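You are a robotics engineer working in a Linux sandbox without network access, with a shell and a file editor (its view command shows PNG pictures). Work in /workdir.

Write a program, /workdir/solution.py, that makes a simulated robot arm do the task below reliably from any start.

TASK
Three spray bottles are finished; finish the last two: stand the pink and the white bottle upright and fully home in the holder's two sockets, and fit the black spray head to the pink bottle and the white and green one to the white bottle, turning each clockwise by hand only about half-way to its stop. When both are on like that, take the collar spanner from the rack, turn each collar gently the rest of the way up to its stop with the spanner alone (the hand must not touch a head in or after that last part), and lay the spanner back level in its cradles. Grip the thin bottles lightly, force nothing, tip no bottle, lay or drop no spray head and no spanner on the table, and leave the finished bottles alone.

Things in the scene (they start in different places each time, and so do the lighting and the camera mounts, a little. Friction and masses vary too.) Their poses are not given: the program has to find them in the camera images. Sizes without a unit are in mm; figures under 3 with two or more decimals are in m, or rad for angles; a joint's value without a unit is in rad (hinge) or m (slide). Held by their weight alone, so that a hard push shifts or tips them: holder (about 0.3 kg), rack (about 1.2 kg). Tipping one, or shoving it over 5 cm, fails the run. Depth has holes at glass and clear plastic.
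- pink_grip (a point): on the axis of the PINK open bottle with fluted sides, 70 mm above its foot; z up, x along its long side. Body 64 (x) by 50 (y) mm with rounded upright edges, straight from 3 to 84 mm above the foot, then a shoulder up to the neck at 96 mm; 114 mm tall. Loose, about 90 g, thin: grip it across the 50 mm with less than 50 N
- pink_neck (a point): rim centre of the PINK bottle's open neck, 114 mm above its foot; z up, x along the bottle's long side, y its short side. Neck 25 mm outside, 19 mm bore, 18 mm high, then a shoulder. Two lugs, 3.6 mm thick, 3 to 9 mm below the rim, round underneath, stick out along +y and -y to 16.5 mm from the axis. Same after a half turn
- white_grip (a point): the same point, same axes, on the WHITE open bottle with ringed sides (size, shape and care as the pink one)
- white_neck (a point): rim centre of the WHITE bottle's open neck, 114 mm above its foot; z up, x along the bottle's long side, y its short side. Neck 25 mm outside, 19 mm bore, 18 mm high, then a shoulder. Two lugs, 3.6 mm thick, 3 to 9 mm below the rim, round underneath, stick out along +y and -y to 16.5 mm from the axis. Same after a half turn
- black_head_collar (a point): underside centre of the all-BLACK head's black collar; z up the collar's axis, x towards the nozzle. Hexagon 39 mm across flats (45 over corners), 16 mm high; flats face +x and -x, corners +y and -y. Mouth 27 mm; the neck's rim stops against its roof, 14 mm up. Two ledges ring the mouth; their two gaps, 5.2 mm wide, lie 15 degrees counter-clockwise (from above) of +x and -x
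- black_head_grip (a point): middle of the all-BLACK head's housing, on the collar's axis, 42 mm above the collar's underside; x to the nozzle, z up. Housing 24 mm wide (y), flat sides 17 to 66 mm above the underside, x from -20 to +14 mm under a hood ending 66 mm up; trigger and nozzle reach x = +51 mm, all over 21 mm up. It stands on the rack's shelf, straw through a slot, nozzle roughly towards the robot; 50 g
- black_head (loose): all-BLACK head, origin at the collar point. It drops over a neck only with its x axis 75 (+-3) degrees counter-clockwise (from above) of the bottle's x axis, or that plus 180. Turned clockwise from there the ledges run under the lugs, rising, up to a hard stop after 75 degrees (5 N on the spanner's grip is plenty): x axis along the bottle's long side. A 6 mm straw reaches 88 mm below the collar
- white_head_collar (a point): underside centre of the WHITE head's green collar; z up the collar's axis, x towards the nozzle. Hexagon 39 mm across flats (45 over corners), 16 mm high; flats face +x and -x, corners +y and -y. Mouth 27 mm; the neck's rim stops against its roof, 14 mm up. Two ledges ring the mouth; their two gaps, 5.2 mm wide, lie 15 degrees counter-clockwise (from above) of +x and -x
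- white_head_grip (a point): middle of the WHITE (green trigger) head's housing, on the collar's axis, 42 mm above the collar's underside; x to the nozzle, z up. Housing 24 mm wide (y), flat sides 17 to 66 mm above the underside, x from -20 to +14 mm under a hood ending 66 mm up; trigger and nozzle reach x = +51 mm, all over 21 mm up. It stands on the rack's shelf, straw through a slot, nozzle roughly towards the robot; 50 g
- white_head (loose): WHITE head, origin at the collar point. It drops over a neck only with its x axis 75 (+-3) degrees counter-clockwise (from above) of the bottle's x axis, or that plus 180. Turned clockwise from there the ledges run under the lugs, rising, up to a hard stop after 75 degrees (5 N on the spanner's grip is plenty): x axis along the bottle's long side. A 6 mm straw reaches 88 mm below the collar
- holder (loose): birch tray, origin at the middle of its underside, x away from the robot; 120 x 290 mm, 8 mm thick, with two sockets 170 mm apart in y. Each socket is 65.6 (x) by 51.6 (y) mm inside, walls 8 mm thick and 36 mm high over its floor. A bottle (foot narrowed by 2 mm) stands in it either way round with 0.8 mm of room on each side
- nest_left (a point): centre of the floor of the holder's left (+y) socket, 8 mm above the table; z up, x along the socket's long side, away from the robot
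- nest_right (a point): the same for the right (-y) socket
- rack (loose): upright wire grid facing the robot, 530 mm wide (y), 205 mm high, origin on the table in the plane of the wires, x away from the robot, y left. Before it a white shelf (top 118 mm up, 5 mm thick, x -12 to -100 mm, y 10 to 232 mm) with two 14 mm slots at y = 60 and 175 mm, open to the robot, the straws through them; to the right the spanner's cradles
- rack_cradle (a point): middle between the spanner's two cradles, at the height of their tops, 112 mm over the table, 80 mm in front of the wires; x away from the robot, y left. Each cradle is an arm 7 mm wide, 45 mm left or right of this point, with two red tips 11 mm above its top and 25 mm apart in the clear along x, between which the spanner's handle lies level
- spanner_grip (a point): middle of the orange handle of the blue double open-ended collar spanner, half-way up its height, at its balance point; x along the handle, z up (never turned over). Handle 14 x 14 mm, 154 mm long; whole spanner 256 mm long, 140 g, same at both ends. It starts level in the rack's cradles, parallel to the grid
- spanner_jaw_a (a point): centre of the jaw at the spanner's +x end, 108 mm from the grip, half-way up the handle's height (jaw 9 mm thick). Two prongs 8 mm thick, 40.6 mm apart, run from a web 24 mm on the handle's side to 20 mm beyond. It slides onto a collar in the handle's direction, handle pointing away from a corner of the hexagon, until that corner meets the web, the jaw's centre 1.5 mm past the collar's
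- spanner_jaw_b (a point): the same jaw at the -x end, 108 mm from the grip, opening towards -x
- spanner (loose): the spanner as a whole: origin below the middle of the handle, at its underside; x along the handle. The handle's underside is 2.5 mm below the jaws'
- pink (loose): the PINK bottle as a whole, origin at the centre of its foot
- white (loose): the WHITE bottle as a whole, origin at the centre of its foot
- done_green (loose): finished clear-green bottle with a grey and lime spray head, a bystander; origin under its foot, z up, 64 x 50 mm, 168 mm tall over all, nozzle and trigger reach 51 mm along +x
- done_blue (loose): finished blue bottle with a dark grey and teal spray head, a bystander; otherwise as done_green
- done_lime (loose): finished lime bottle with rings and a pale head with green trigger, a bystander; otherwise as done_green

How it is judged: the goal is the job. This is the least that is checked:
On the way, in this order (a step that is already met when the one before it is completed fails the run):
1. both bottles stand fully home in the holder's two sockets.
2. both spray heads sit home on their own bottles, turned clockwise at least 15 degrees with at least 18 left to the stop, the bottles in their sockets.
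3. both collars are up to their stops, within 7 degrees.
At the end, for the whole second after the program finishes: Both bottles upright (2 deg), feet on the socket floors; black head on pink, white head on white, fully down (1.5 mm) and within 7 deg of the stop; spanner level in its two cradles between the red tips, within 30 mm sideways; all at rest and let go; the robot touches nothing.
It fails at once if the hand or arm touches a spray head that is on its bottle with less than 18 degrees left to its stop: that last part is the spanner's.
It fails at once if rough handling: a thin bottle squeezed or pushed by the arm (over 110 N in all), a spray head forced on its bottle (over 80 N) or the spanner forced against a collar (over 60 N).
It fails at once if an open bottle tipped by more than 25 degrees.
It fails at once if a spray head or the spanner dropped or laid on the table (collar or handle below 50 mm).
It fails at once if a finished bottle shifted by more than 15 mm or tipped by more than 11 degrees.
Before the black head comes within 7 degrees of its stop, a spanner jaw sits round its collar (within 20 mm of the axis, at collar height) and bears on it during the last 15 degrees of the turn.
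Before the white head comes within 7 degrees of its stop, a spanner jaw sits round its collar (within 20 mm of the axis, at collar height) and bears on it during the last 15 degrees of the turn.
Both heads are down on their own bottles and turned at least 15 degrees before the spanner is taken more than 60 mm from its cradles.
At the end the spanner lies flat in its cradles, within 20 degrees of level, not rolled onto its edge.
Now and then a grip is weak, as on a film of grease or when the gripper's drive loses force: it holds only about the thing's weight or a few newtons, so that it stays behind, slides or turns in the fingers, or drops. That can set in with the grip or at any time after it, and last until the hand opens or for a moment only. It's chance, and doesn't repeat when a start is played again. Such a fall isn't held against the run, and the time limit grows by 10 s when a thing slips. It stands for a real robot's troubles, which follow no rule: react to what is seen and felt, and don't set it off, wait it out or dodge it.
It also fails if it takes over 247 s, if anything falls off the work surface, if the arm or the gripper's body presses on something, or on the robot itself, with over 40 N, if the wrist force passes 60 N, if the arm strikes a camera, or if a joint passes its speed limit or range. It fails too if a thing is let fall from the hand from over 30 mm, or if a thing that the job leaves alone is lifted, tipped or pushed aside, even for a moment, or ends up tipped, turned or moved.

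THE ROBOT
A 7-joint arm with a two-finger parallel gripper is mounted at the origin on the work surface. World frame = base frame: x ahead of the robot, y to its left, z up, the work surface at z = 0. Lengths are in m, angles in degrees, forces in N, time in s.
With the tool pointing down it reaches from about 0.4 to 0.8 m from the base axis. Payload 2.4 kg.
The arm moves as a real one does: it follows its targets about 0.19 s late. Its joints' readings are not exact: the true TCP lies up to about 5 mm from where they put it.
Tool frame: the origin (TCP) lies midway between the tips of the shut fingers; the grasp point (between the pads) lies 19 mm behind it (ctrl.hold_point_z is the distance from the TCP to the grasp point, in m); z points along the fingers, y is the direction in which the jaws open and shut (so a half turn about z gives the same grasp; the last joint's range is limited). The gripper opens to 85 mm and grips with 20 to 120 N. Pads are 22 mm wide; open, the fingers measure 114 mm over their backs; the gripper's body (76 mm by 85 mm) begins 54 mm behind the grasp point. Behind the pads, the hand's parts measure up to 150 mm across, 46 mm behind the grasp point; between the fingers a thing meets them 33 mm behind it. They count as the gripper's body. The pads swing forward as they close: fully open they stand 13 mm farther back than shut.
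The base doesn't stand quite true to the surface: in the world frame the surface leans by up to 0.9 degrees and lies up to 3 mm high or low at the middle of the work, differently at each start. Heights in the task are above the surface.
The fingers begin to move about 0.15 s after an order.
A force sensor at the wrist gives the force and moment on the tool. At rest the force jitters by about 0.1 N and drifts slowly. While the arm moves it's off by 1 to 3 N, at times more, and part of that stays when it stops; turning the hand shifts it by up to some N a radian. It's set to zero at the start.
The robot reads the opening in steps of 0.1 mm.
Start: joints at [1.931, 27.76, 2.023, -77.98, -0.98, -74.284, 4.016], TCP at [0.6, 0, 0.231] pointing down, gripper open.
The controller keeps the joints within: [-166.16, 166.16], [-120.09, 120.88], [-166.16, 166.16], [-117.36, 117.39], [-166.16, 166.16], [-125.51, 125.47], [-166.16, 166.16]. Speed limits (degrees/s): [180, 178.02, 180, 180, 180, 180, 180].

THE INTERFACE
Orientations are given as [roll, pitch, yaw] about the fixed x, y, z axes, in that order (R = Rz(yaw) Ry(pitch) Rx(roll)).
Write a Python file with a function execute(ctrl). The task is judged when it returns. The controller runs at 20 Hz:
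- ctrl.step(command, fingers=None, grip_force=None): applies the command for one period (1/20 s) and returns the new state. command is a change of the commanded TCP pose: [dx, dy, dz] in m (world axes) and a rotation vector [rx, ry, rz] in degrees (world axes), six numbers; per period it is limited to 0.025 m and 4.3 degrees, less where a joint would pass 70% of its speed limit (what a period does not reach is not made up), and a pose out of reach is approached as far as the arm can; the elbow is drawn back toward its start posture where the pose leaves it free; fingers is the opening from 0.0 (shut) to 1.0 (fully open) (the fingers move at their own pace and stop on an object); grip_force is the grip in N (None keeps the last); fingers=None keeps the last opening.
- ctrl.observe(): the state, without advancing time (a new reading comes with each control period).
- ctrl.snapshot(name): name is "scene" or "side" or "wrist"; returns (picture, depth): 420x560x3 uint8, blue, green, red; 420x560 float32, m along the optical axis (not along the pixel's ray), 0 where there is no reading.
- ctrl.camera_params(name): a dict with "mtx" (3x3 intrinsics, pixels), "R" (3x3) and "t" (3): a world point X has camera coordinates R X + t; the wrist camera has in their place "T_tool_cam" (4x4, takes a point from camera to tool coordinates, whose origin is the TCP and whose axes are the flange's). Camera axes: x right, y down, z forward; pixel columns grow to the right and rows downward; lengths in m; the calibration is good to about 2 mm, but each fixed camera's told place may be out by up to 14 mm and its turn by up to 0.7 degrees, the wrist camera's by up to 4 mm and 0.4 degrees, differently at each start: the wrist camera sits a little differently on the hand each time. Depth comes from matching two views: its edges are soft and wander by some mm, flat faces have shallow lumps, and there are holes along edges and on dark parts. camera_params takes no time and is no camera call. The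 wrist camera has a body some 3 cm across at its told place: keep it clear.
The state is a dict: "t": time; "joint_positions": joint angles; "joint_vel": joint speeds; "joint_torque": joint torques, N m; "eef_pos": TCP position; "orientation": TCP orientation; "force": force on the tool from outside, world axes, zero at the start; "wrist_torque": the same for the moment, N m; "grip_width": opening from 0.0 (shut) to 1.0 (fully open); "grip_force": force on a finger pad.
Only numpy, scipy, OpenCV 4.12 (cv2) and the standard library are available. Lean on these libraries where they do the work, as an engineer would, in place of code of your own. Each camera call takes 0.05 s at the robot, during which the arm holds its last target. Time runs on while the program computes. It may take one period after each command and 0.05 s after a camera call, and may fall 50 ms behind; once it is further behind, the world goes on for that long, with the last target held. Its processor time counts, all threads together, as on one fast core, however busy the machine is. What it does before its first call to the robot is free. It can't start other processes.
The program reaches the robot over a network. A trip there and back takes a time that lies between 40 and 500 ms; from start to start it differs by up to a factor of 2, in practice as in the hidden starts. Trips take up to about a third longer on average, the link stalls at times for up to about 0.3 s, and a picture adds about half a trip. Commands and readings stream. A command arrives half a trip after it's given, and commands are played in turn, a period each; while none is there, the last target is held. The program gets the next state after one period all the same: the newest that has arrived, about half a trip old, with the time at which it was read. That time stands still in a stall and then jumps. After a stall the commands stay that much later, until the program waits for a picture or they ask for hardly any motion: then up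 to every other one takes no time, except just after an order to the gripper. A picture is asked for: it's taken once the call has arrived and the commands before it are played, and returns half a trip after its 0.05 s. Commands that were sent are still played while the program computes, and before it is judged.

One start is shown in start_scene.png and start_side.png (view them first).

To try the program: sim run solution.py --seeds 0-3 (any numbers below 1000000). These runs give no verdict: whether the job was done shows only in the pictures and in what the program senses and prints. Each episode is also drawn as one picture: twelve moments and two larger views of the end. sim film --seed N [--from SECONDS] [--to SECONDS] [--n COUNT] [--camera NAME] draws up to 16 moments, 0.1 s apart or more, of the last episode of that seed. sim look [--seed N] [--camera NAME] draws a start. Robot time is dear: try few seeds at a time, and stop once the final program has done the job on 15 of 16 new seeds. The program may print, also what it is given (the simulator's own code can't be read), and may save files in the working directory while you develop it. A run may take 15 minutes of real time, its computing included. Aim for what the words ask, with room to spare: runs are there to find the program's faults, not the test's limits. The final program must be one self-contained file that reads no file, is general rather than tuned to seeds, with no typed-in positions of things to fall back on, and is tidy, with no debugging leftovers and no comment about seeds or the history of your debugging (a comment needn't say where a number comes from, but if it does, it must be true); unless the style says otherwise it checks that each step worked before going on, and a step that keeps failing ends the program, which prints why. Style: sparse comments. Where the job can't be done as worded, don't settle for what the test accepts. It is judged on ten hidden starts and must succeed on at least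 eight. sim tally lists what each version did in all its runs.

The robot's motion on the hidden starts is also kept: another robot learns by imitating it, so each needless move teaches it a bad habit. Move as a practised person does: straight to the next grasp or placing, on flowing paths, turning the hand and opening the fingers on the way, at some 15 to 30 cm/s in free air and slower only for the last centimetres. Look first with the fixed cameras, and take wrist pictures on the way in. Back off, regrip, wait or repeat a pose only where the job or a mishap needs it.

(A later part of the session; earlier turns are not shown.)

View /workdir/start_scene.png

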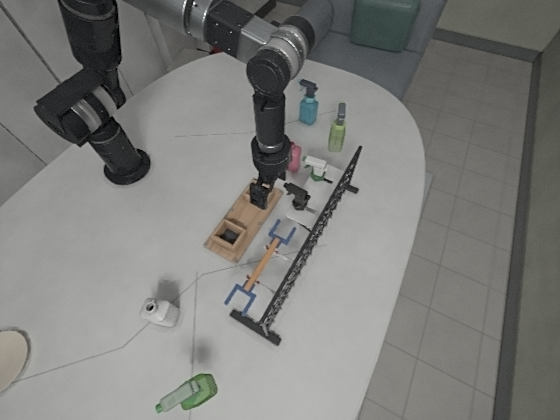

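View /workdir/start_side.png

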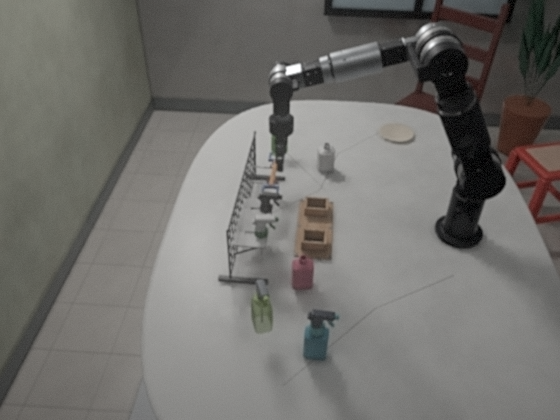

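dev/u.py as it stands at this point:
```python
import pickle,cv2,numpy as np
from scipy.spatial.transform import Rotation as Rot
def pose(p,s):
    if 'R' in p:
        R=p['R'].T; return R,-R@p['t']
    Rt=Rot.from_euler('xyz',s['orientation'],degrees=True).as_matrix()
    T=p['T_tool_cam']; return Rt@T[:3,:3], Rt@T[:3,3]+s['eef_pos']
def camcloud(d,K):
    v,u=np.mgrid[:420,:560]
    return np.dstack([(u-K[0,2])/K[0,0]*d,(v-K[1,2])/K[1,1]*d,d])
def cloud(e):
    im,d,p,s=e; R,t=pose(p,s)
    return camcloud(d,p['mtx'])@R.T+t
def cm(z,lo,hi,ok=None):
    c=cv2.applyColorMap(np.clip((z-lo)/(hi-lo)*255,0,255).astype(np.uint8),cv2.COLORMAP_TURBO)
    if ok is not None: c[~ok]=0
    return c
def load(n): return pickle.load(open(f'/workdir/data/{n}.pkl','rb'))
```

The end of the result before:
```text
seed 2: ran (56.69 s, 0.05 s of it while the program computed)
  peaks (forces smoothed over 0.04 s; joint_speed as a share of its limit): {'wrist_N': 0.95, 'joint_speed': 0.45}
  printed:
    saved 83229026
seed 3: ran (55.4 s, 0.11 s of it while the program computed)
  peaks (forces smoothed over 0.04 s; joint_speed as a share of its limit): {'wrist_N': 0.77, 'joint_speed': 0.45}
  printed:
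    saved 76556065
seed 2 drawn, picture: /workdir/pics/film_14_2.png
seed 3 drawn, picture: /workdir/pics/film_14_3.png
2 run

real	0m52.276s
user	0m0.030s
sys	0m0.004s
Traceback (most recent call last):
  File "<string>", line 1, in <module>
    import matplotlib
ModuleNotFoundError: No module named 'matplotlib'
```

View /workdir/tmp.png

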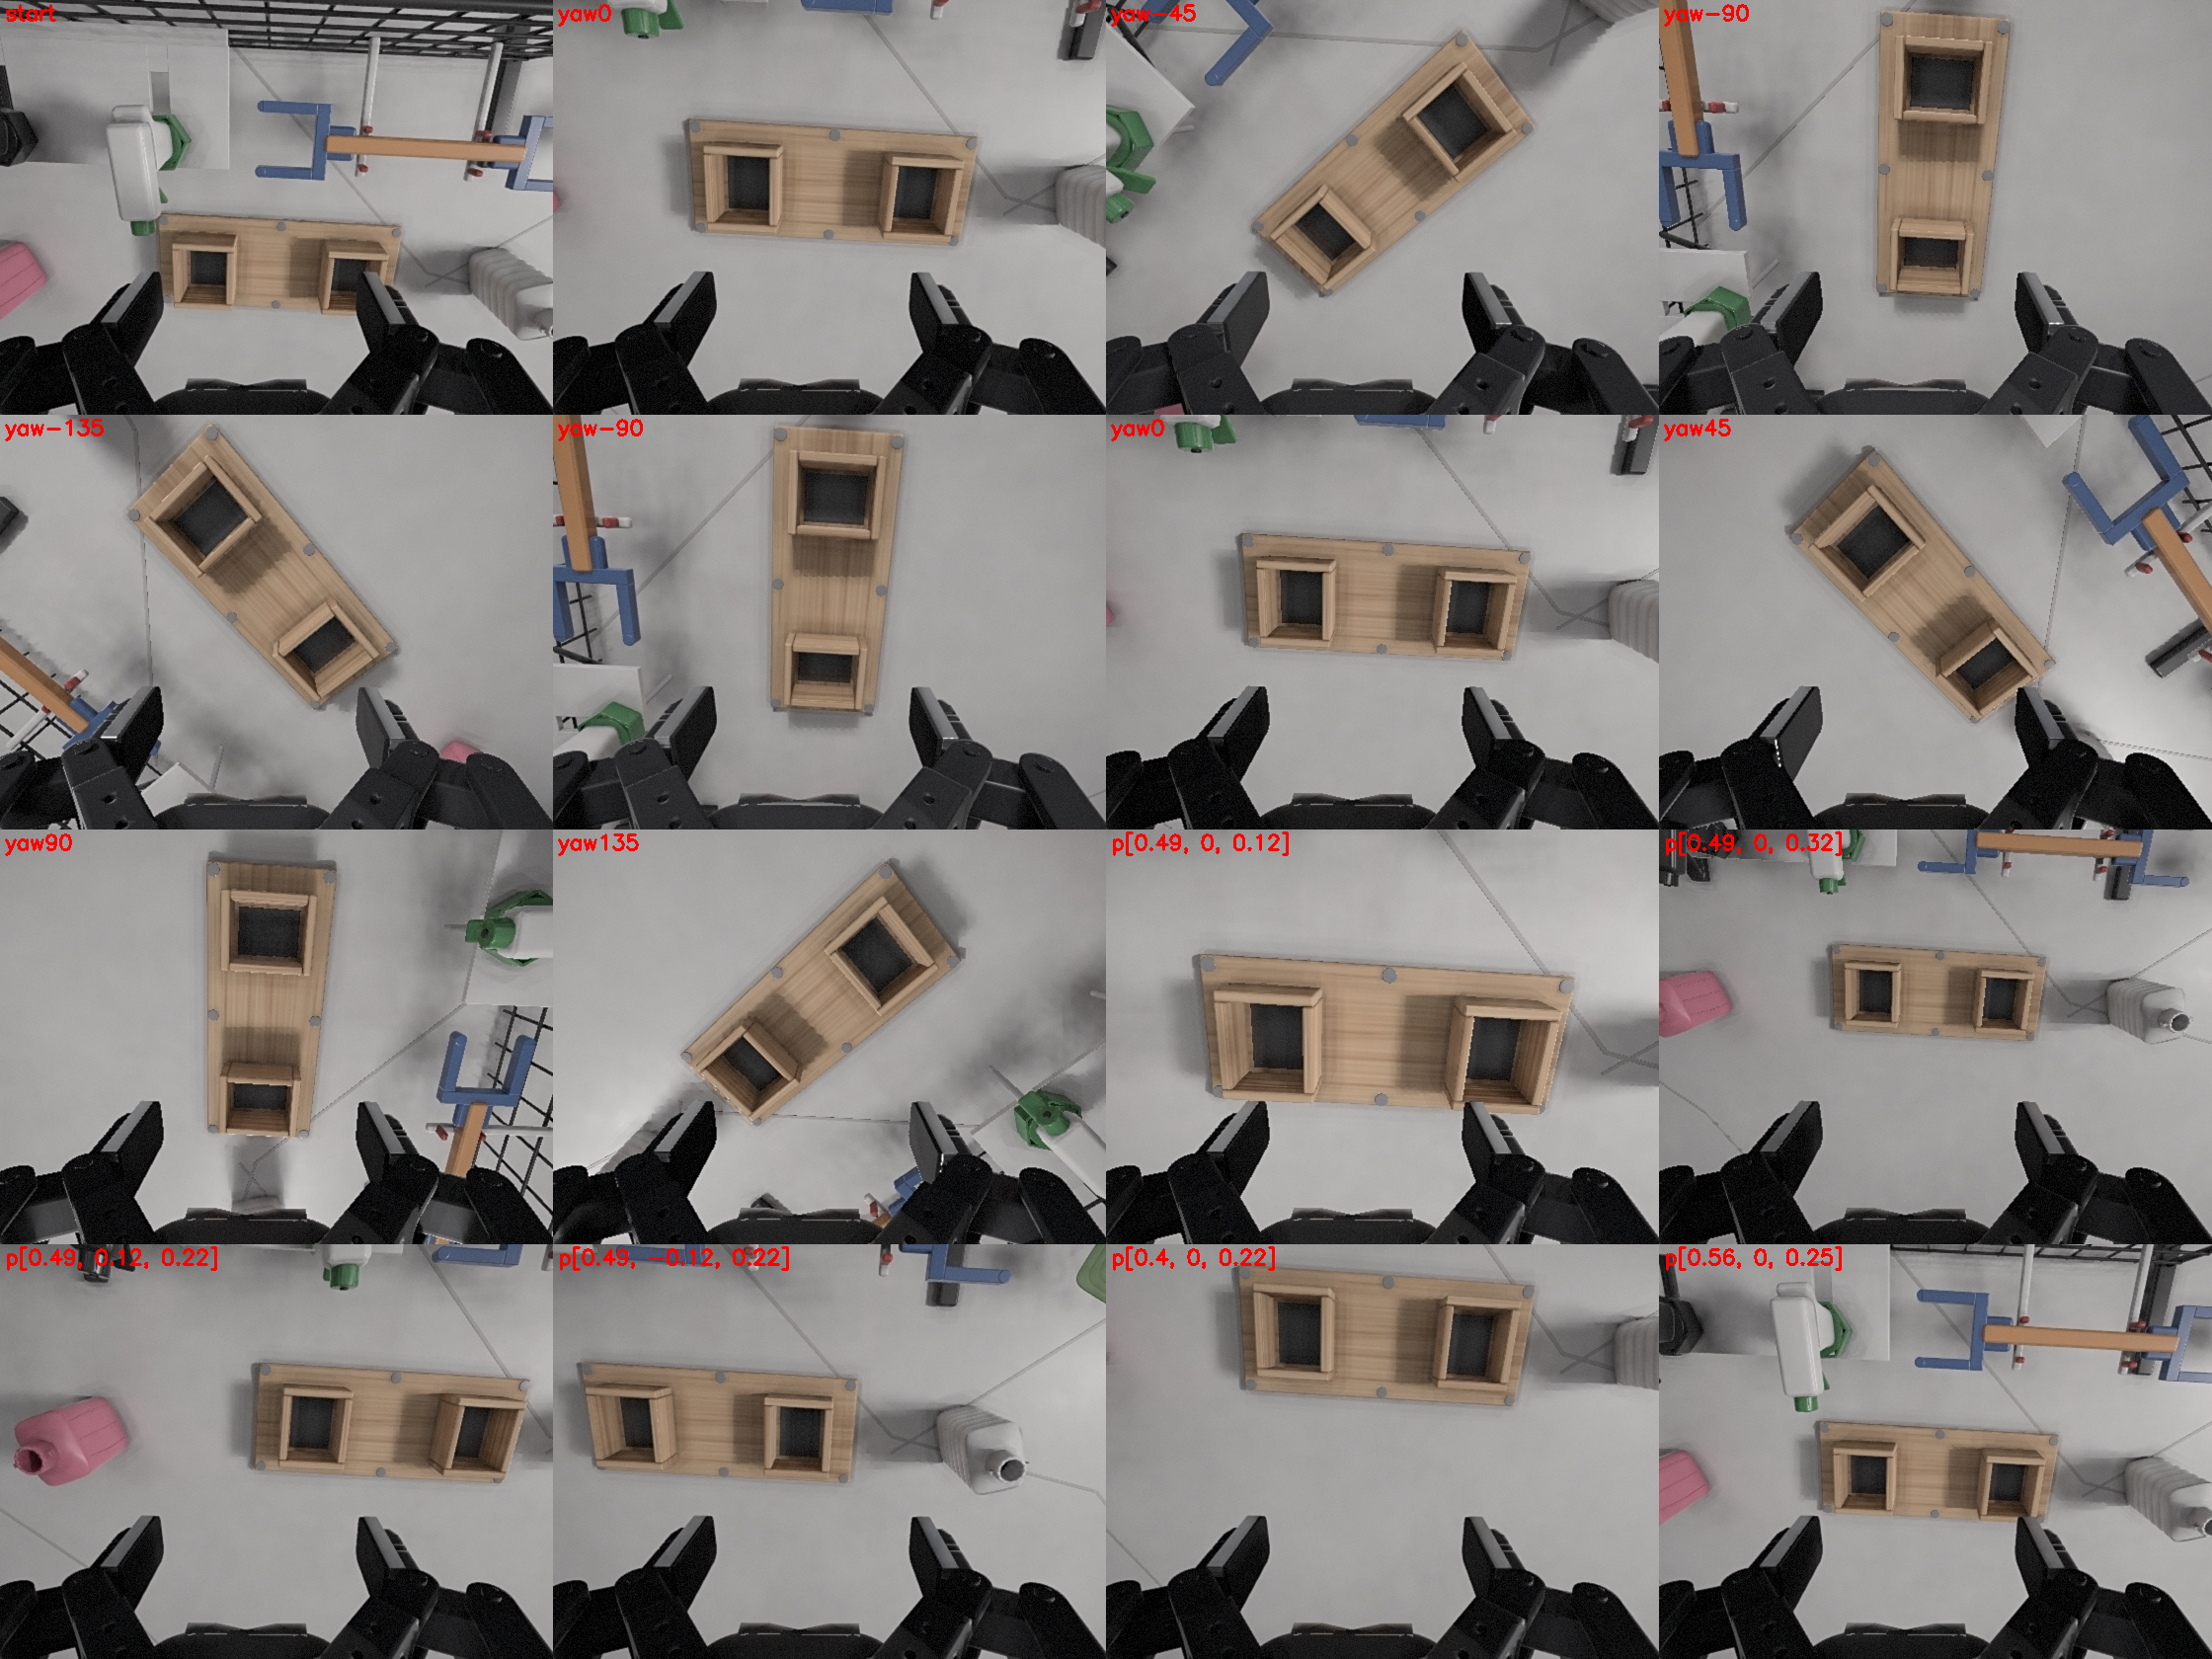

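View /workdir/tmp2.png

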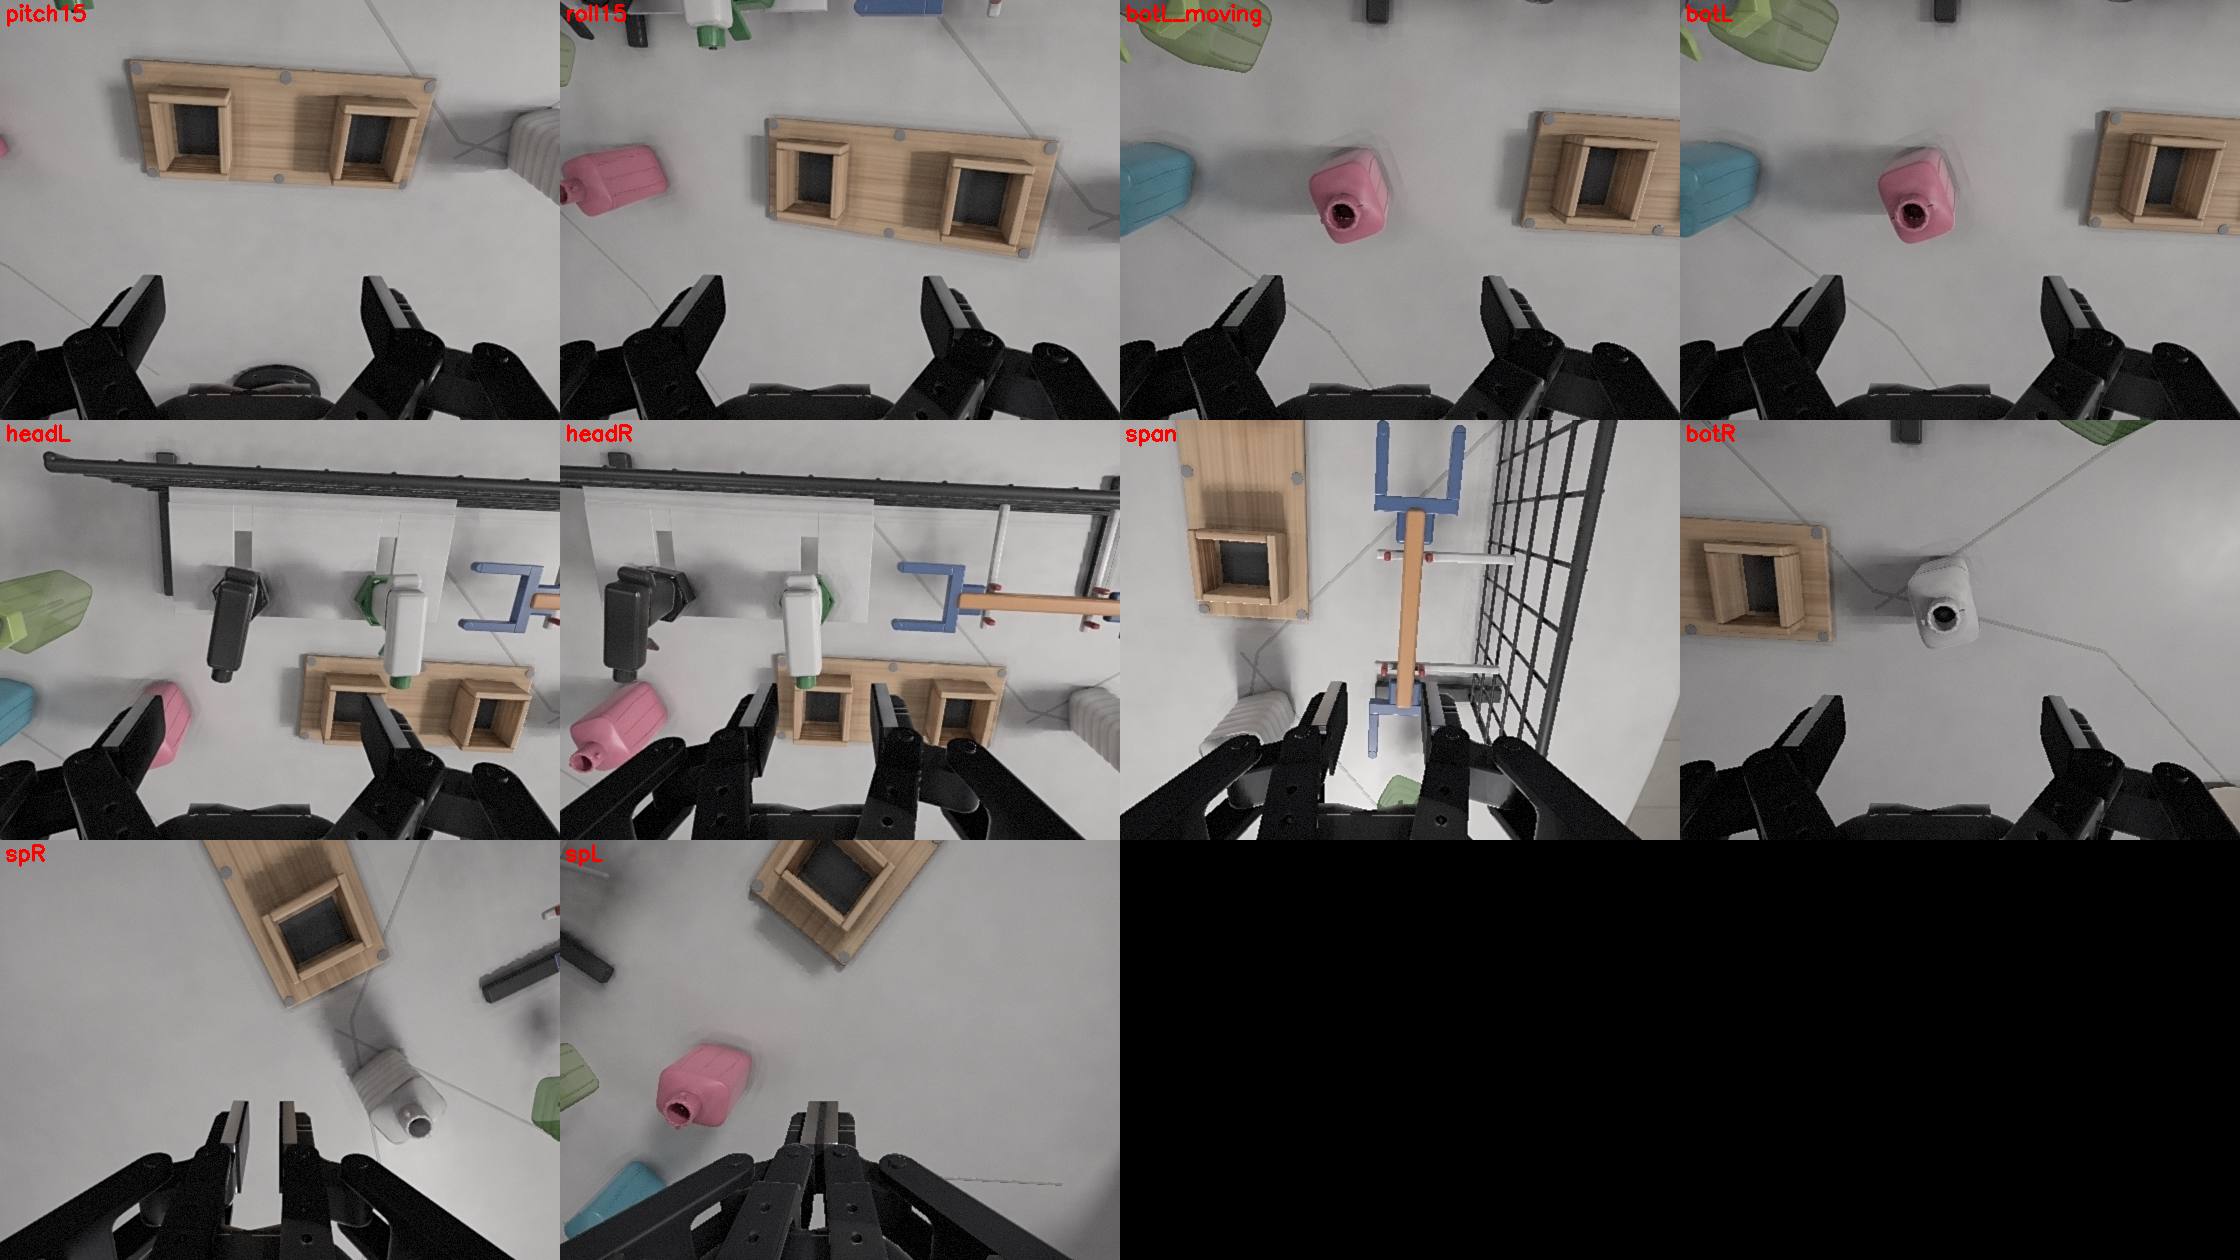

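```bash
cd /workdir; cat >> dev/u.py <<'E'
def plot(t,panels,fn='/workdir/tmp.png',W=1700,H=230,marks=()):
    cols=[(0,0,220),(0,150,0),(220,0,0),(0,0,0),(200,0,200),(0,150,200),(150,150,0)]
    out=[];t=np.asarray(t)
    for name,Y in panels:
        Y=np.asarray(Y,float).reshape(len(t),-1);im=np.full((H,W,3),255,np.uint8)
        lo,hi=np.nanmin(Y),np.nanmax(Y);hi+=1e-9
        X=lambda a:(60+(a-t[0])/(t[-1]-t[0])*(W-70)); V=lambda a:H-15-(a-lo)/(hi-lo)*(H-30)
        def ticks(a,b,n):
            s=10**np.floor(np.log10((b-a)/n)); s*=[m for m in (1,2,5,10) if (b-a)/(s*m)<=n*1.3][0]
            return np.arange(np.ceil(a/s)*s,b,s)
        for v in ticks(lo,hi,6): cv2.line(im,(60,int(V(v))),(W,int(V(v))),(220,220,220));cv2.putText(im,'%.4g'%round(v,6),(2,int(V(v))+4),0,.4,(0,0,0))
        for v in ticks(t[0],t[-1],20): cv2.line(im,(int(X(v)),0),(int(X(v)),H),(220,220,220));cv2.putText(im,'%.4g'%v,(int(X(v)),H-2),0,.4,(0,0,0))
        for k,(tm,lab) in enumerate(marks):
            if t[0]<=tm<=t[-1]:
                cv2.line(im,(int(X(tm)),0),(int(X(tm)),H),(255,200,150))
                if not out: cv2.putText(im,lab,(int(X(tm)),30+12*(k%5)),0,.4,(150,50,0))
        for j in range(Y.shape[1]): cv2.polylines(im,[np.c_[X(t),V(Y[:,j])].astype(np.int32)],False,cols[j%7],1,cv2.LINE_AA)
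        cv2.putText(im,name,(70,14),0,.5,(0,0,0));out.append(im)
    cv2.imwrite(fn,np.vstack(out))
E
python3 - <<'E'
import sys;sys.path.insert(0,'dev')
from u import *
np.set_printoptions(precision=3,suppress=True,linewidth=200)
log,shots=load('c2')
t=np.array([l[2]['t'] for l in log]);g=lambda k:np.array([l[2][k] for l in log])
pc=np.array([l[0] for l in log]);Rc=Rot.from_matrix([l[1] for l in log]);Rm=Rot.from_euler('xyz',g('orientation'),degrees=True)
plot(t,[('pos',g('eef_pos')),('err mm',np.clip((g('eef_pos')-pc)*1e3,-2,2)),('rot err',np.clip((Rm*Rc.inv()).as_rotvec(degrees=True),-.5,.5)),('F',g('force')),('M',g('wrist_torque')),('q',g('joint_positions')),('w',g('grip_width'))])
for tag,e,a in shots: print(tag,a['t'],e[3]['t'],(e[3]['eef_pos']-a['eef_pos'])*1e3,e[3]['eef_pos'],e[3]['grip_width'])
i=np.argmax(pc[:,2]<0.19)
for k in range(i-4,i+26): print(t[k],pc[k]*1e3,(g('eef_pos')[k]-pc[k])*1e3,g('force')[k])
E
```

View /workdir/tmp.png

```text
start 0.0 0.225 [-0.018 -0.022  0.002] [0.6   0.    0.231] 0.9995316159250586
yaw0 1.6167 1.7917 [-0.211  0.039 -0.023] [ 0.49 -0.    0.2 ] 0.9995316159250586
yaw-45 3.5417 3.7333 [ 0.38  -0.296 -0.156] [0.491 0.    0.2  ] 0.9995316159250586
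yaw-90 5.4833 5.7667 [-0.281 -0.383  0.319] [0.49 0.   0.2 ] 0.9995316159250586
yaw-135 7.525 7.725 [-0.576 -0.187 -0.106] [0.491 0.    0.2  ] 0.9995316159250586
yaw-90 9.4667 9.6167 [0.038 0.    0.002] [ 0.49 -0.    0.2 ] 0.9995316159250586
yaw0 12.5083 12.7167 [ 0.171  0.162 -0.133] [ 0.49 -0.    0.2 ] 0.9995316159250586
yaw45 14.4667 14.6583 [0.437 0.21  0.07 ] [ 0.49 -0.    0.2 ] 0.9995316159250586
yaw90 16.4 16.6 [0.44  0.172 0.   ] [ 0.49 -0.    0.2 ] 0.9995316159250586
yaw135 18.3417 18.6083 [0.288 0.303 0.094] [ 0.49 -0.    0.2 ] 0.9995316159250586
p[0.49, 0, 0.12] 22.6167 22.925 [ 0.062 -0.235  0.416] [ 0.49 -0.    0.12] 0.9995316159250586
p[0.49, 0, 0.32] 24.875 25.0583 [0.499 0.05  0.708] [ 0.491 -0.     0.321] 0.9995316159250586
p[0.49, 0.12, 0.22] 26.7333 26.9083 [-0.118  0.314 -0.272] [0.49  0.12  0.221] 0.9995316159250586
p[0.49, -0.12, 0.22] 29.1667 29.3833 [ 0.434 -0.375  0.666] [ 0.491 -0.12   0.221] 0.9995316159250586
p[0.4, 0, 0.22] 30.975 31.375 [-0.425 -0.444  0.174] [ 0.4  -0.    0.22] 0.9995316159250586
p[0.56, 0, 0.25] 33.075 33.2833 [ 0.202 -0.043 -0.255] [ 0.56 -0.    0.25] 0.9995316159250586
pitch15 34.4333 34.7083 [-0.274  0.178 -0.285] [0.49 0.   0.22] 0.9995316159250586
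roll15 35.85 36.0417 [-0.041 -0.251  0.25 ] [ 0.49 -0.    0.22] 0.9995316159250586
botL_moving 37.9167 38.275 [-0.034 23.883 -1.858] [0.48  0.277 0.2  ] 0.9995316159250586
botL 39.325 39.5083 [ 0.005  0.012 -0.001] [0.48 0.28 0.2 ] 0.9995316159250586
headL 41.4083 41.6083 [ 0.192 -0.179 -0.113] [0.63 0.17 0.25] 0.9995316159250586
headR 42.975 43.1417 [-0.021  0.514 -0.045] [0.63 0.06 0.25] 0.4997658079625293
span 45.9917 46.3167 [ 0.326  0.783 -0.189] [ 0.63 -0.13  0.22] 0.40058548009367684
botR 49.1583 49.3583 [-0.045 -0.076 -0.003] [ 0.46 -0.28  0.2 ] 0.9995316159250586
spR 51.4583 51.6167 [-0.447  0.425 -0.542] [ 0.4  -0.15  0.22] 0.1648711943793911
spL 55.125 55.3 [-0.046  0.196 -0.004] [0.41 0.19 0.22] 0.0
19.2167 [490.      0.    193.405] [ 0.031 -0.217  4.931] [-0.361  0.309 -0.033]
19.2667 [490.      0.    192.346] [ 0.096 -0.139  5.77 ] [-0.401  0.033  0.185]
19.3167 [490.      0.    191.223] [ 0.183 -0.009  6.659] [-0.202  0.454  0.303]
19.3667 [490.      0.    190.039] [0.278 0.085 7.474] [-0.291  0.537  0.064]
19.3917 [490.      0.    188.797] [0.317 0.073 8.474] [-0.242  0.688 -0.149]
19.4667 [490.    0.  187.5] [ 0.329 -0.009  8.776] [-0.157  0.435  0.476]
19.5083 [490.      0.    186.151] [ 0.336 -0.055  9.47 ] [-0.134  0.033 -0.239]
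19.5667 [490.      0.    184.753] [ 0.371 -0.083  9.849] [-0.168  0.186 -0.146]
19.6083 [490.     0.   183.31] [ 0.416 -0.079 10.515] [-0.227 -0.312 -0.119]
19.6583 [490.      0.    181.823] [ 0.489 -0.04  11.   ] [ 0.261  0.295 -0.079]
19.7167 [490.      0.    180.297] [ 0.601 -0.048 11.306] [-0.419 -0.406  0.335]
19.7667 [490.      0.    178.734] [ 0.719 -0.021 11.763] [-0.175  0.408  0.615]
19.8 [490.      0.    177.138] [ 0.806 -0.007 12.607] [-0.255  0.245  0.606]
19.8667 [490.      0.    175.511] [ 0.998 -0.004 12.656] [-0.54   0.962 -0.001]
19.9083 [490.      0.    173.857] [ 1.121  0.022 13.284] [-1.234  0.447 -0.298]
19.9667 [490.      0.    172.178] [ 1.323  0.053 13.475] [-0.583  0.322 -0.604]
20.0167 [490.      0.    170.478] [ 1.512  0.053 13.864] [-0.742 -0.248  0.663]
20.05 [490.     0.   168.76] [ 1.649  0.062 14.69 ] [-0.403  0.425  0.933]
20.1083 [490.      0.    167.026] [ 1.808  0.107 14.763] [-0.003  0.608  0.216]
20.1583 [490.     0.   165.28] [ 1.799  0.096 14.949] [0.181 0.528 0.576]
20.2167 [490.      0.    163.525] [ 1.745  0.093 14.816] [ 0.18   0.728 -0.425]
20.2667 [490.      0.    161.764] [ 1.727  0.111 14.926] [ 0.059  1.152 -0.174]
20.3167 [490.   0. 160.] [ 1.753  0.114 15.039] [0.23  0.074 0.61 ]
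20.3583 [490.      0.    158.236] [ 1.743  0.106 15.407] [-0.11  -0.002  0.023]
20.4083 [490.      0.    156.475] [ 1.742  0.117 15.469] [0.06  0.29  0.032]
20.4667 [490.     0.   154.72] [ 1.746  0.107 15.223] [-0.43   0.993  0.672]
20.5167 [490.      0.    152.974] [ 1.751  0.106 15.233] [-0.711  0.525 -0.641]
20.5667 [490.     0.   151.24] [ 1.761  0.135 15.228] [ 0.029  0.175 -0.737]
20.6167 [490.      0.    149.522] [ 1.761  0.148 15.181] [0.161 1.26  0.113]
20.6583 [490.      0.    147.822] [ 1.76   0.137 15.416] [0.24  1.061 0.834]
```

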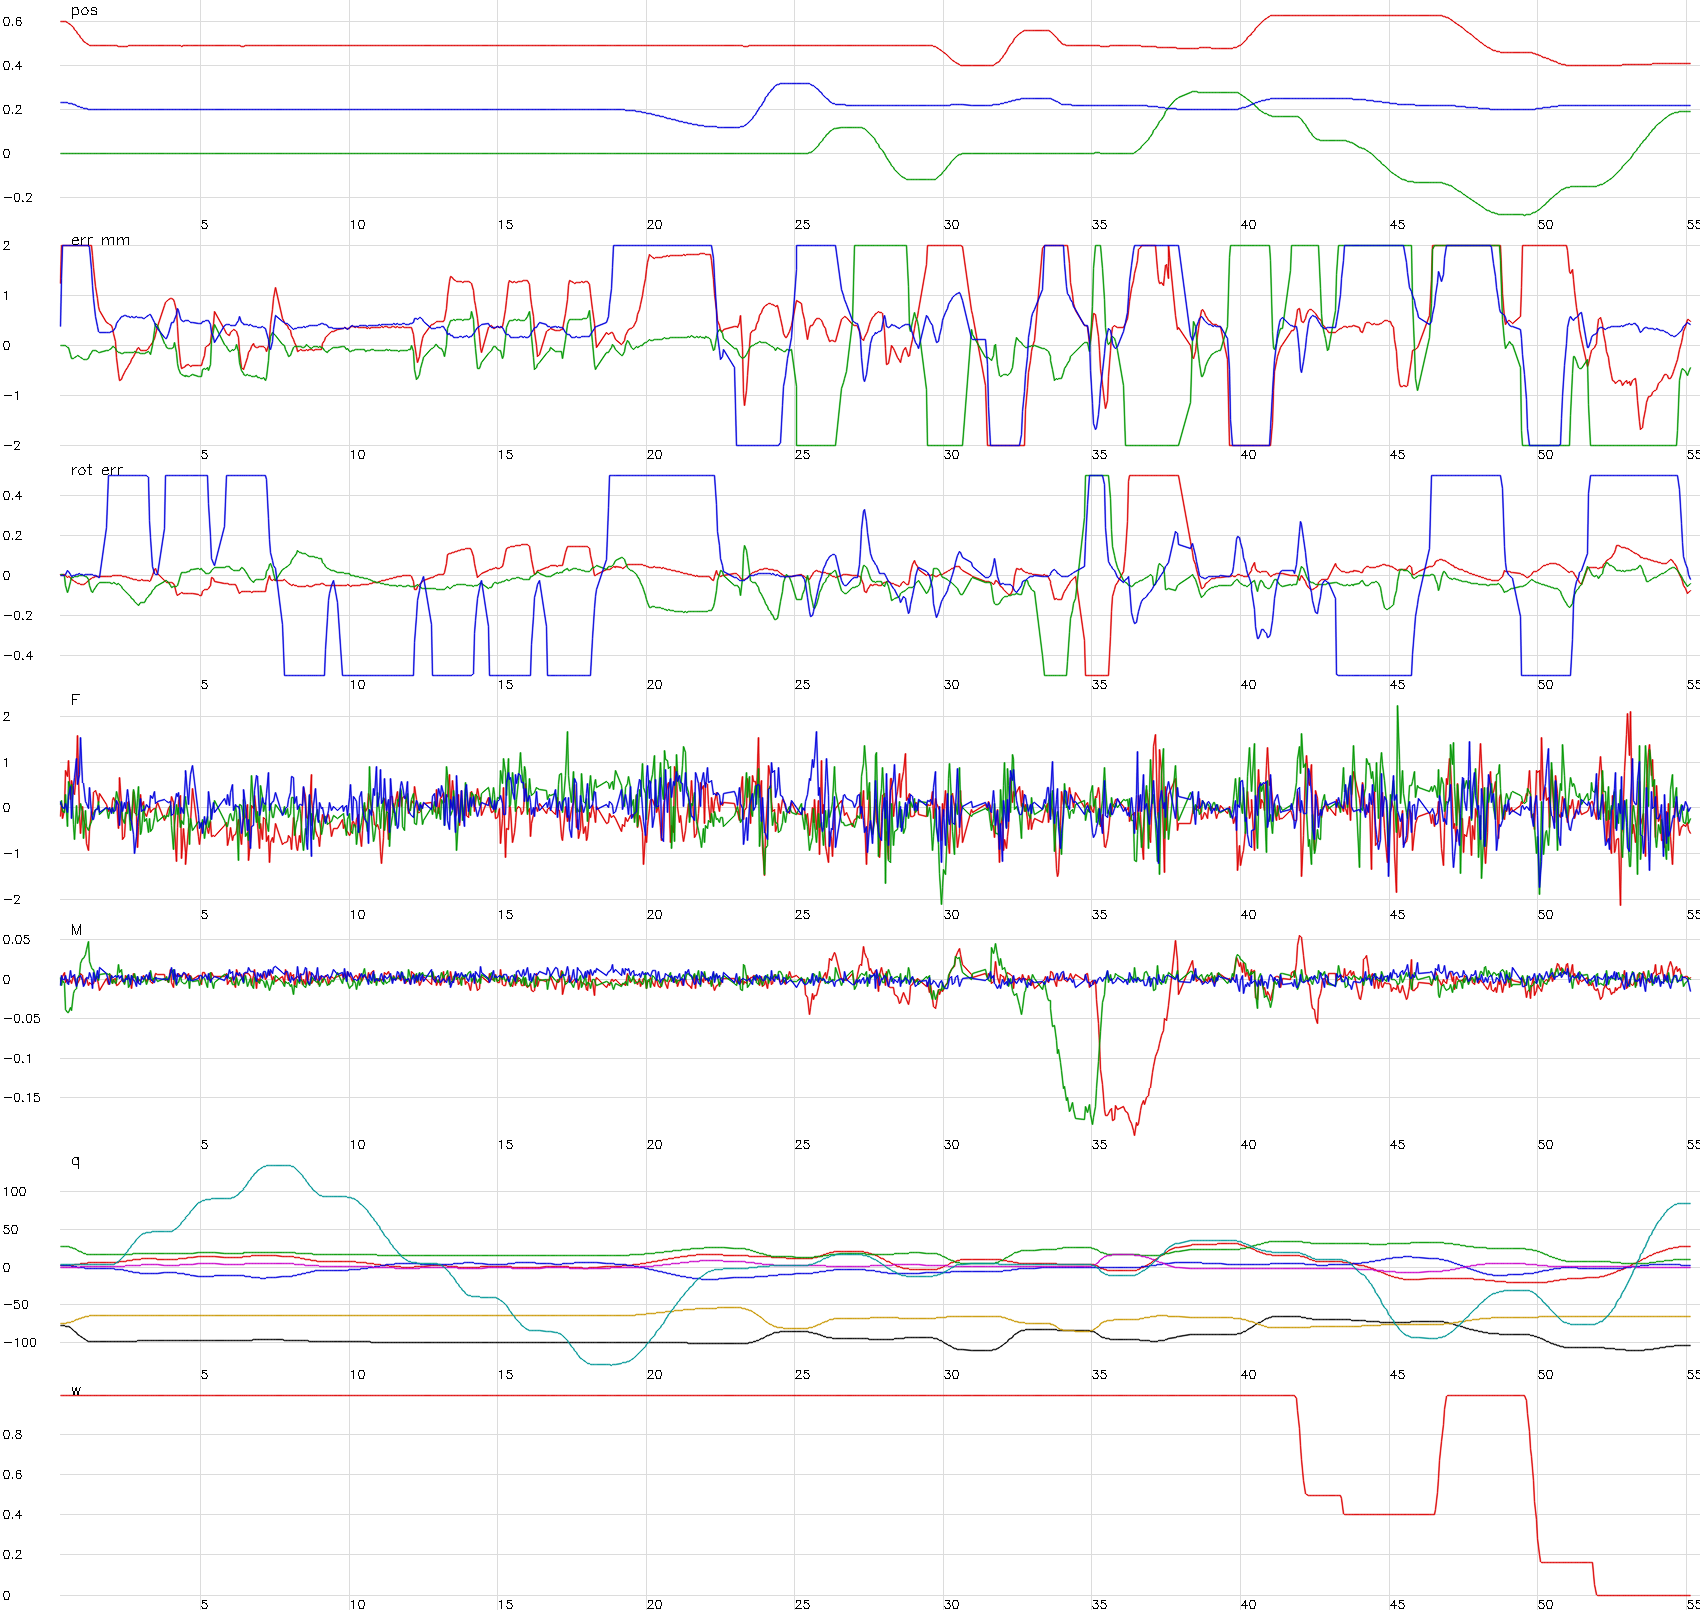

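```bash
cd /workdir; cat > dev/kin.py <<'E'
import sys;sys.path.insert(0,'dev')
from u import *
from scipy.optimize import least_squares
np.set_printoptions(precision=4,suppress=True,linewidth=200)
log=load('c2')[0]+load('c3')[0]
log=log[::8]
g=lambda k:np.array([l[2][k] for l in log])
q=np.radians(g('joint_positions'));P=g('eef_pos');Rm=Rot.from_euler('xyz',g('orientation'),degrees=True)
def fk(x,q,sg):
    R=Rot.identity(len(q));p=np.zeros((len(q),3))
    for j in range(7):
        p=p+R.apply(x[3*j:3*j+3]); ax=np.array([0,0,1.]) if j%2==0 else np.array([0,1.,0])
        R=R*Rot.from_rotvec(np.outer(q[:,j]*sg[j],ax))
    return p+R.apply(x[21:24]),R*Rot.from_rotvec(x[24:27])
import itertools
best=[]
for sg in itertools.product((1,-1),repeat=7):
    _,R=fk(np.zeros(27),q,sg); d=R.inv()*Rm; best.append(((d*d[0].inv()).magnitude().std(),sg,d[0].as_rotvec()))
best.sort(key=lambda a:a[0]);print(best[:3])
sg=best[0][1];x=np.zeros(27);x[24:]=best[0][2]
def res(x):
    p,R=fk(x,q,sg);return np.r_[(p-P).ravel(),(R.inv()*Rm).as_rotvec().ravel()*.3,1e-4*x[:24]]
r=least_squares(res,x);print(r.x.reshape(-1,3),np.abs(r.fun).max())
log,shots=load('c2')
t=np.array([l[2]['t'] for l in log]);g=lambda k:np.array([l[2][k] for l in log])
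pc=np.array([l[0] for l in log])
k=(t>22)&(t<32)
plot(t[k],[('pos',g('eef_pos')[k]),('err mm',np.clip((g('eef_pos')-pc)*1e3,-3,3)[k]),('dt',np.r_[0,np.diff(t)][k]),('qd',np.clip(g('joint_vel')[k],-3,3))],H=300)
E
python3 dev/kin.py
```

View /workdir/tmp.png

```text
[(np.float64(2.522947300576346e-16), (1, 1, 1, -1, 1, -1, 1), array([ 0.   , -0.   ,  3.141])), (np.float64(0.09201708181007934), (1, -1, 1, 1, -1, 1, 1), array([0.0067, 0.0513, 3.1313])), (np.float64(0.10764752811690666), (1, 1, 1, -1, -1, -1, 1), array([-0.0036, -0.0511,  3.1314]))]
[[ 0.      0.      0.1338]
 [ 0.      0.0382  0.1338]
 [-0.      0.0382  0.2199]
 [ 0.     -0.0322  0.2199]
 [-0.     -0.0322  0.2033]
 [ 0.     -0.0231  0.2033]
 [ 0.     -0.0232  0.1572]
 [ 0.     -0.      0.1572]
 [ 0.      0.      3.141 ]] 2.1993000013904176e-05
```

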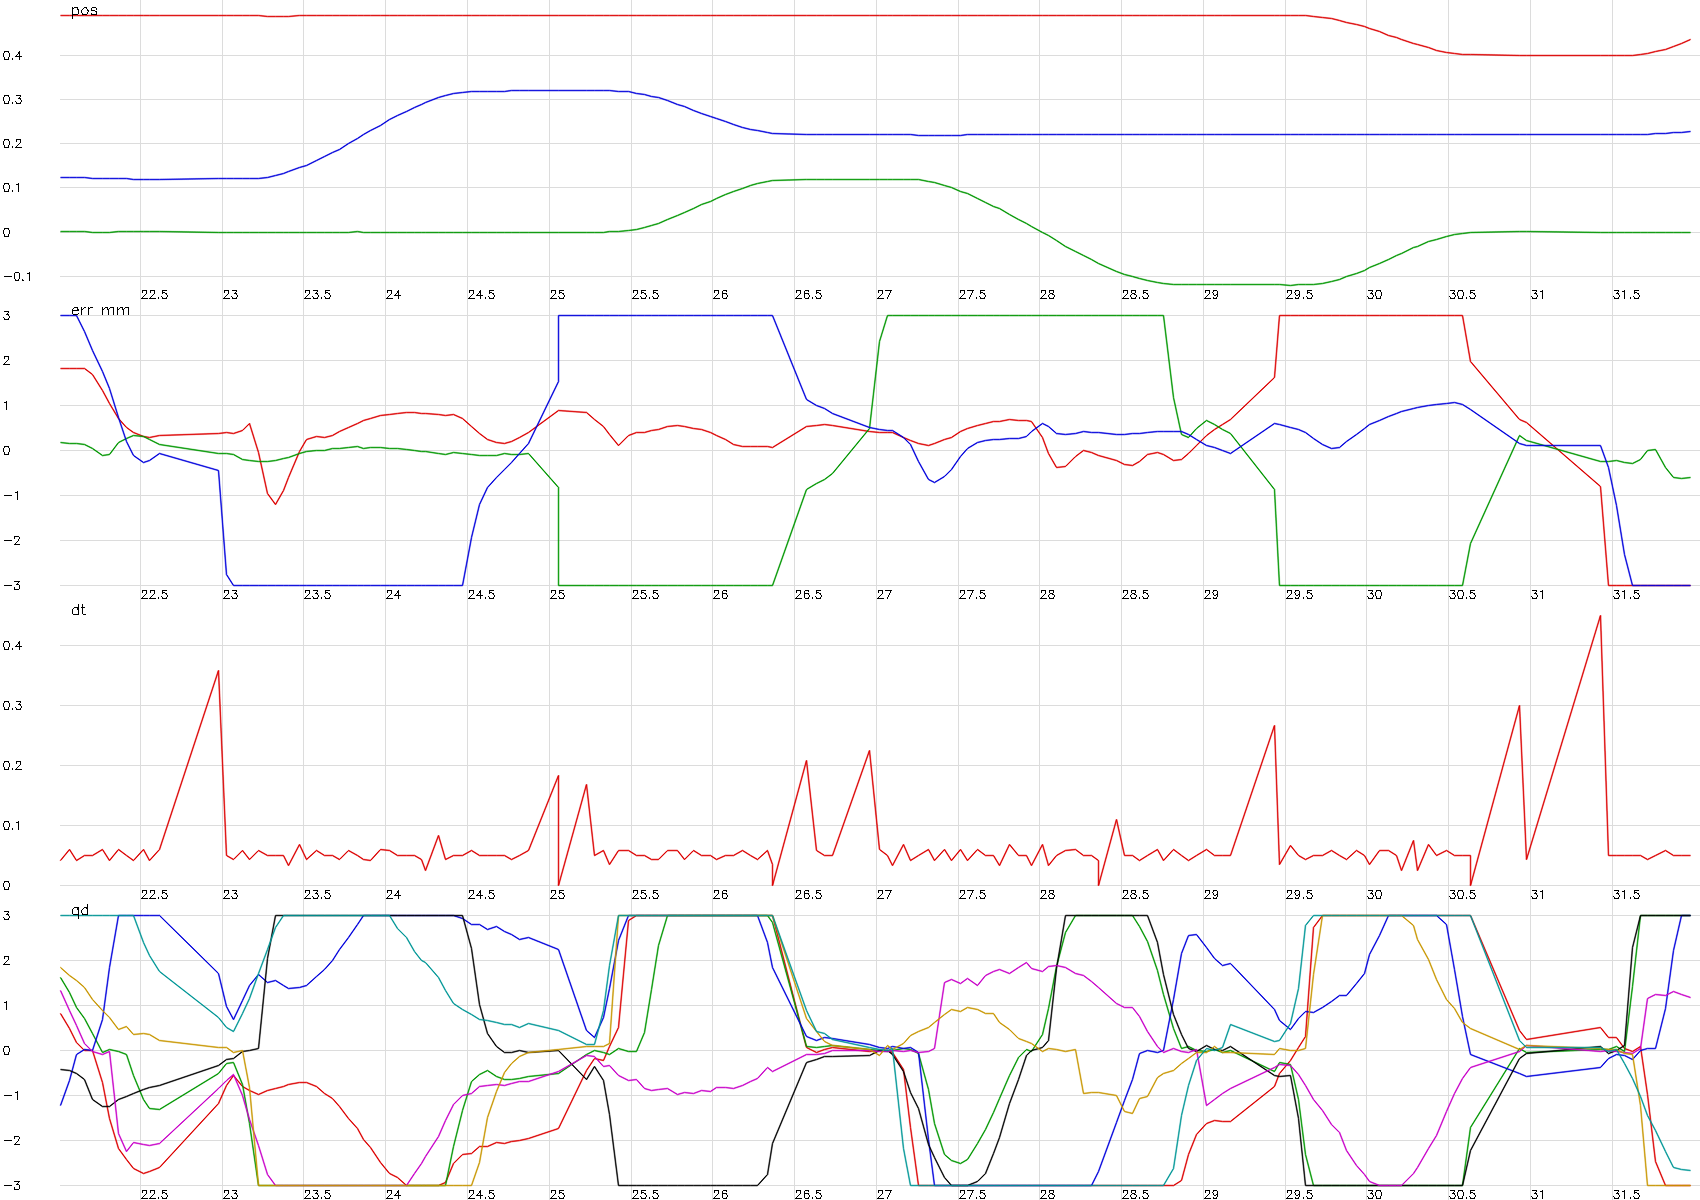

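```bash
cd /workdir; cat >> dev/u.py <<'E'
LINKS=np.array([[0,0,0],[0,0,.2676],[0,.0764,0],[0,0,.4398],[0,-.0644,0],[0,0,.4066],[0,-.0463,0]])
AXES=np.array([[0,0,1],[0,1,0],[0,0,1],[0,-1,0],[0,0,1],[0,-1,0],[0,0,1.]])
def fk(q):
    R=np.eye(3);p=np.zeros(3)
    for j in range(7):
        p=p+R@LINKS[j];R=R@cv2.Rodrigues(AXES[j]*q[j])[0]
    return R@cv2.Rodrigues(np.array([0,0,3.141]))[0],p+R@[0,0,.3144]
np.set_printoptions(precision=3,suppress=True,linewidth=200)
E
cat > dev/ba.py <<'E'
import sys;sys.path.insert(0,'dev')
from u import *
from scipy.optimize import least_squares
def dots(e):
    im,d,p,s=e; f=im.astype(np.float32); ch=(f[...,2]-f[...,0])/(f.sum(2)+1)
    wood=(ch>0.06).astype(np.uint8); P=cloud(e)
    n,lab,st,cen=cv2.connectedComponentsWithStats(1-wood,connectivity=4)
    out=[]
    for i in range(1,n):
        x,y,w,h,a=st[i]
        if 25<a<260 and a>.62*w*h and .6<w/h<1.6 and x>3 and y>3 and x+w<556 and y+h<416:
            m=lab==i
            if not -.01<np.median(P[m][:,2])<.02 or f[m].mean()<80: continue
            g=cv2.dilate(m.astype(np.uint8),np.ones((3,3)))>0
            wt=np.clip((0.10-ch[g])/0.08,0,1);v,u=np.nonzero(g)
            uv=np.array([u@wt,v@wt])/wt.sum();out.append((uv,np.median(P[m],0),np.median(d[m])))
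    return out
def run(name,verbose=True):
    log,shots=load(name)
    obs=[]
    for k,(tag,e,a) in enumerate(shots):
        if 'moving' in tag: continue
        for uv,P,d in dots(e): obs.append((k,uv,P,d))
    Ps=np.array([o[2] for o in obs]); 
    from scipy.cluster.hierarchy import fclusterdata
    lab=fclusterdata(Ps[:,:2],.012,'distance')
    keep=[l for l in set(lab) if (lab==l).sum()>=4]; obs=[(o,keep.index(l)) for o,l in zip(obs,lab) if l in keep]
    X0=np.array([Ps[lab==l].mean(0) for l in keep]);print(X0,[(lab==l).sum() for l in keep])
    K=shots[0][1][2]['mtx'];T=shots[0][1][2]['T_tool_cam']
    ks=np.array([o[0] for o,l in obs]);UV=np.array([o[1] for o,l in obs]);D=np.array([o[3] for o,l in obs]);L=np.array([l for o,l in obs])
    Q=[np.radians(s[1][3]['joint_positions']) for s in shots]
    def res(x,use,raw=False):
        cam=x[:6];dq=x[6:13]*use[0];k=x[13:18]*use[1];ds=x[18:20]*use[2];X=X0+x[20:].reshape(-1,3)*1e-3
        Rc=T[:3,:3]@cv2.Rodrigues(np.radians(cam[3:]))[0];tc=T[:3,3]+cam[:3]*1e-3
        F=[fk(q+np.radians(dq)) for q in Q];R=np.array([f[0]@Rc for f in F])[ks];t=np.array([f[0]@tc+f[1] for f in F])[ks]
        C=np.einsum('nji,nj->ni',R,X[L]-t);n=C[:,:2]/C[:,2:];n=n*(1+k[3]*.01*(n**2).sum(1,keepdims=True))
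        uv=n*(K[0,0]+k[0])+K[:2,2]+k[1:3]
        r=uv-UV;rd=(C[:,2]*(1+ds[0]*.01)+ds[1]*1e-3-D)*1e3
        if raw: return r,rd
        return np.r_[r.ravel()/.3,rd/1.5,dq/.5,x[6:20]*.01]
    for use in ((0,0,1),(1,0,1),(1,1,1),(1,0,0)):
        r=least_squares(res,np.zeros(20+X0.size),args=(use,),loss='soft_l1');a,b=res(r.x,use,True)
        print(use,'px',np.sqrt((a**2).mean()),np.median(np.abs(a)),'d',b.std(),'\n cam',r.x[:6],'dq',r.x[6:13],'K',r.x[13:17],'ds',r.x[18:20])
        if use==(1,0,1): 
            keepx=r.x
            print(' sd',np.sqrt(np.diag(np.linalg.pinv(r.jac.T@r.jac)))[:13])
            if verbose:
              for k in sorted(set(ks)): print('   ',shots[k][0],(ks==k).sum(),a[ks==k].mean(0),a[ks==k].std(0),b[ks==k].mean().round(2))
    X=X0+keepx[20:].reshape(-1,3)*1e-3;print(np.linalg.norm(X[:,None]-X,axis=2)*1e3)
    return keepx
if __name__=='__main__':
    for n in ('c2','c3'): run(n)
E
python3 dev/ba.py
```

```text
[] []
Traceback (most recent call last):
  File "/workdir/dev/ba.py", line 52, in <module>
    for n in ('c2','c3'): run(n)
                          ~~~^^^
  File "/workdir/dev/ba.py", line 42, in run
    r=least_squares(res,np.zeros(20+X0.size),args=(use,),loss='soft_l1');a,b=res(r.x,use,True)
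  File "/workdir/dev/ba.py", line 33, in res
    cam=x[:6];dq=x[6:13]*use[0];k=x[13:18]*use[1];ds=x[18:20]*use[2];X=X0+x[20:].reshape(-1,3)*1e-3
                                                                       ~~^~~~~~~~~~~~~~~~~~~~~~~~~~
ValueError: operands could not be broadcast together with shapes (0,) (0,3)
```

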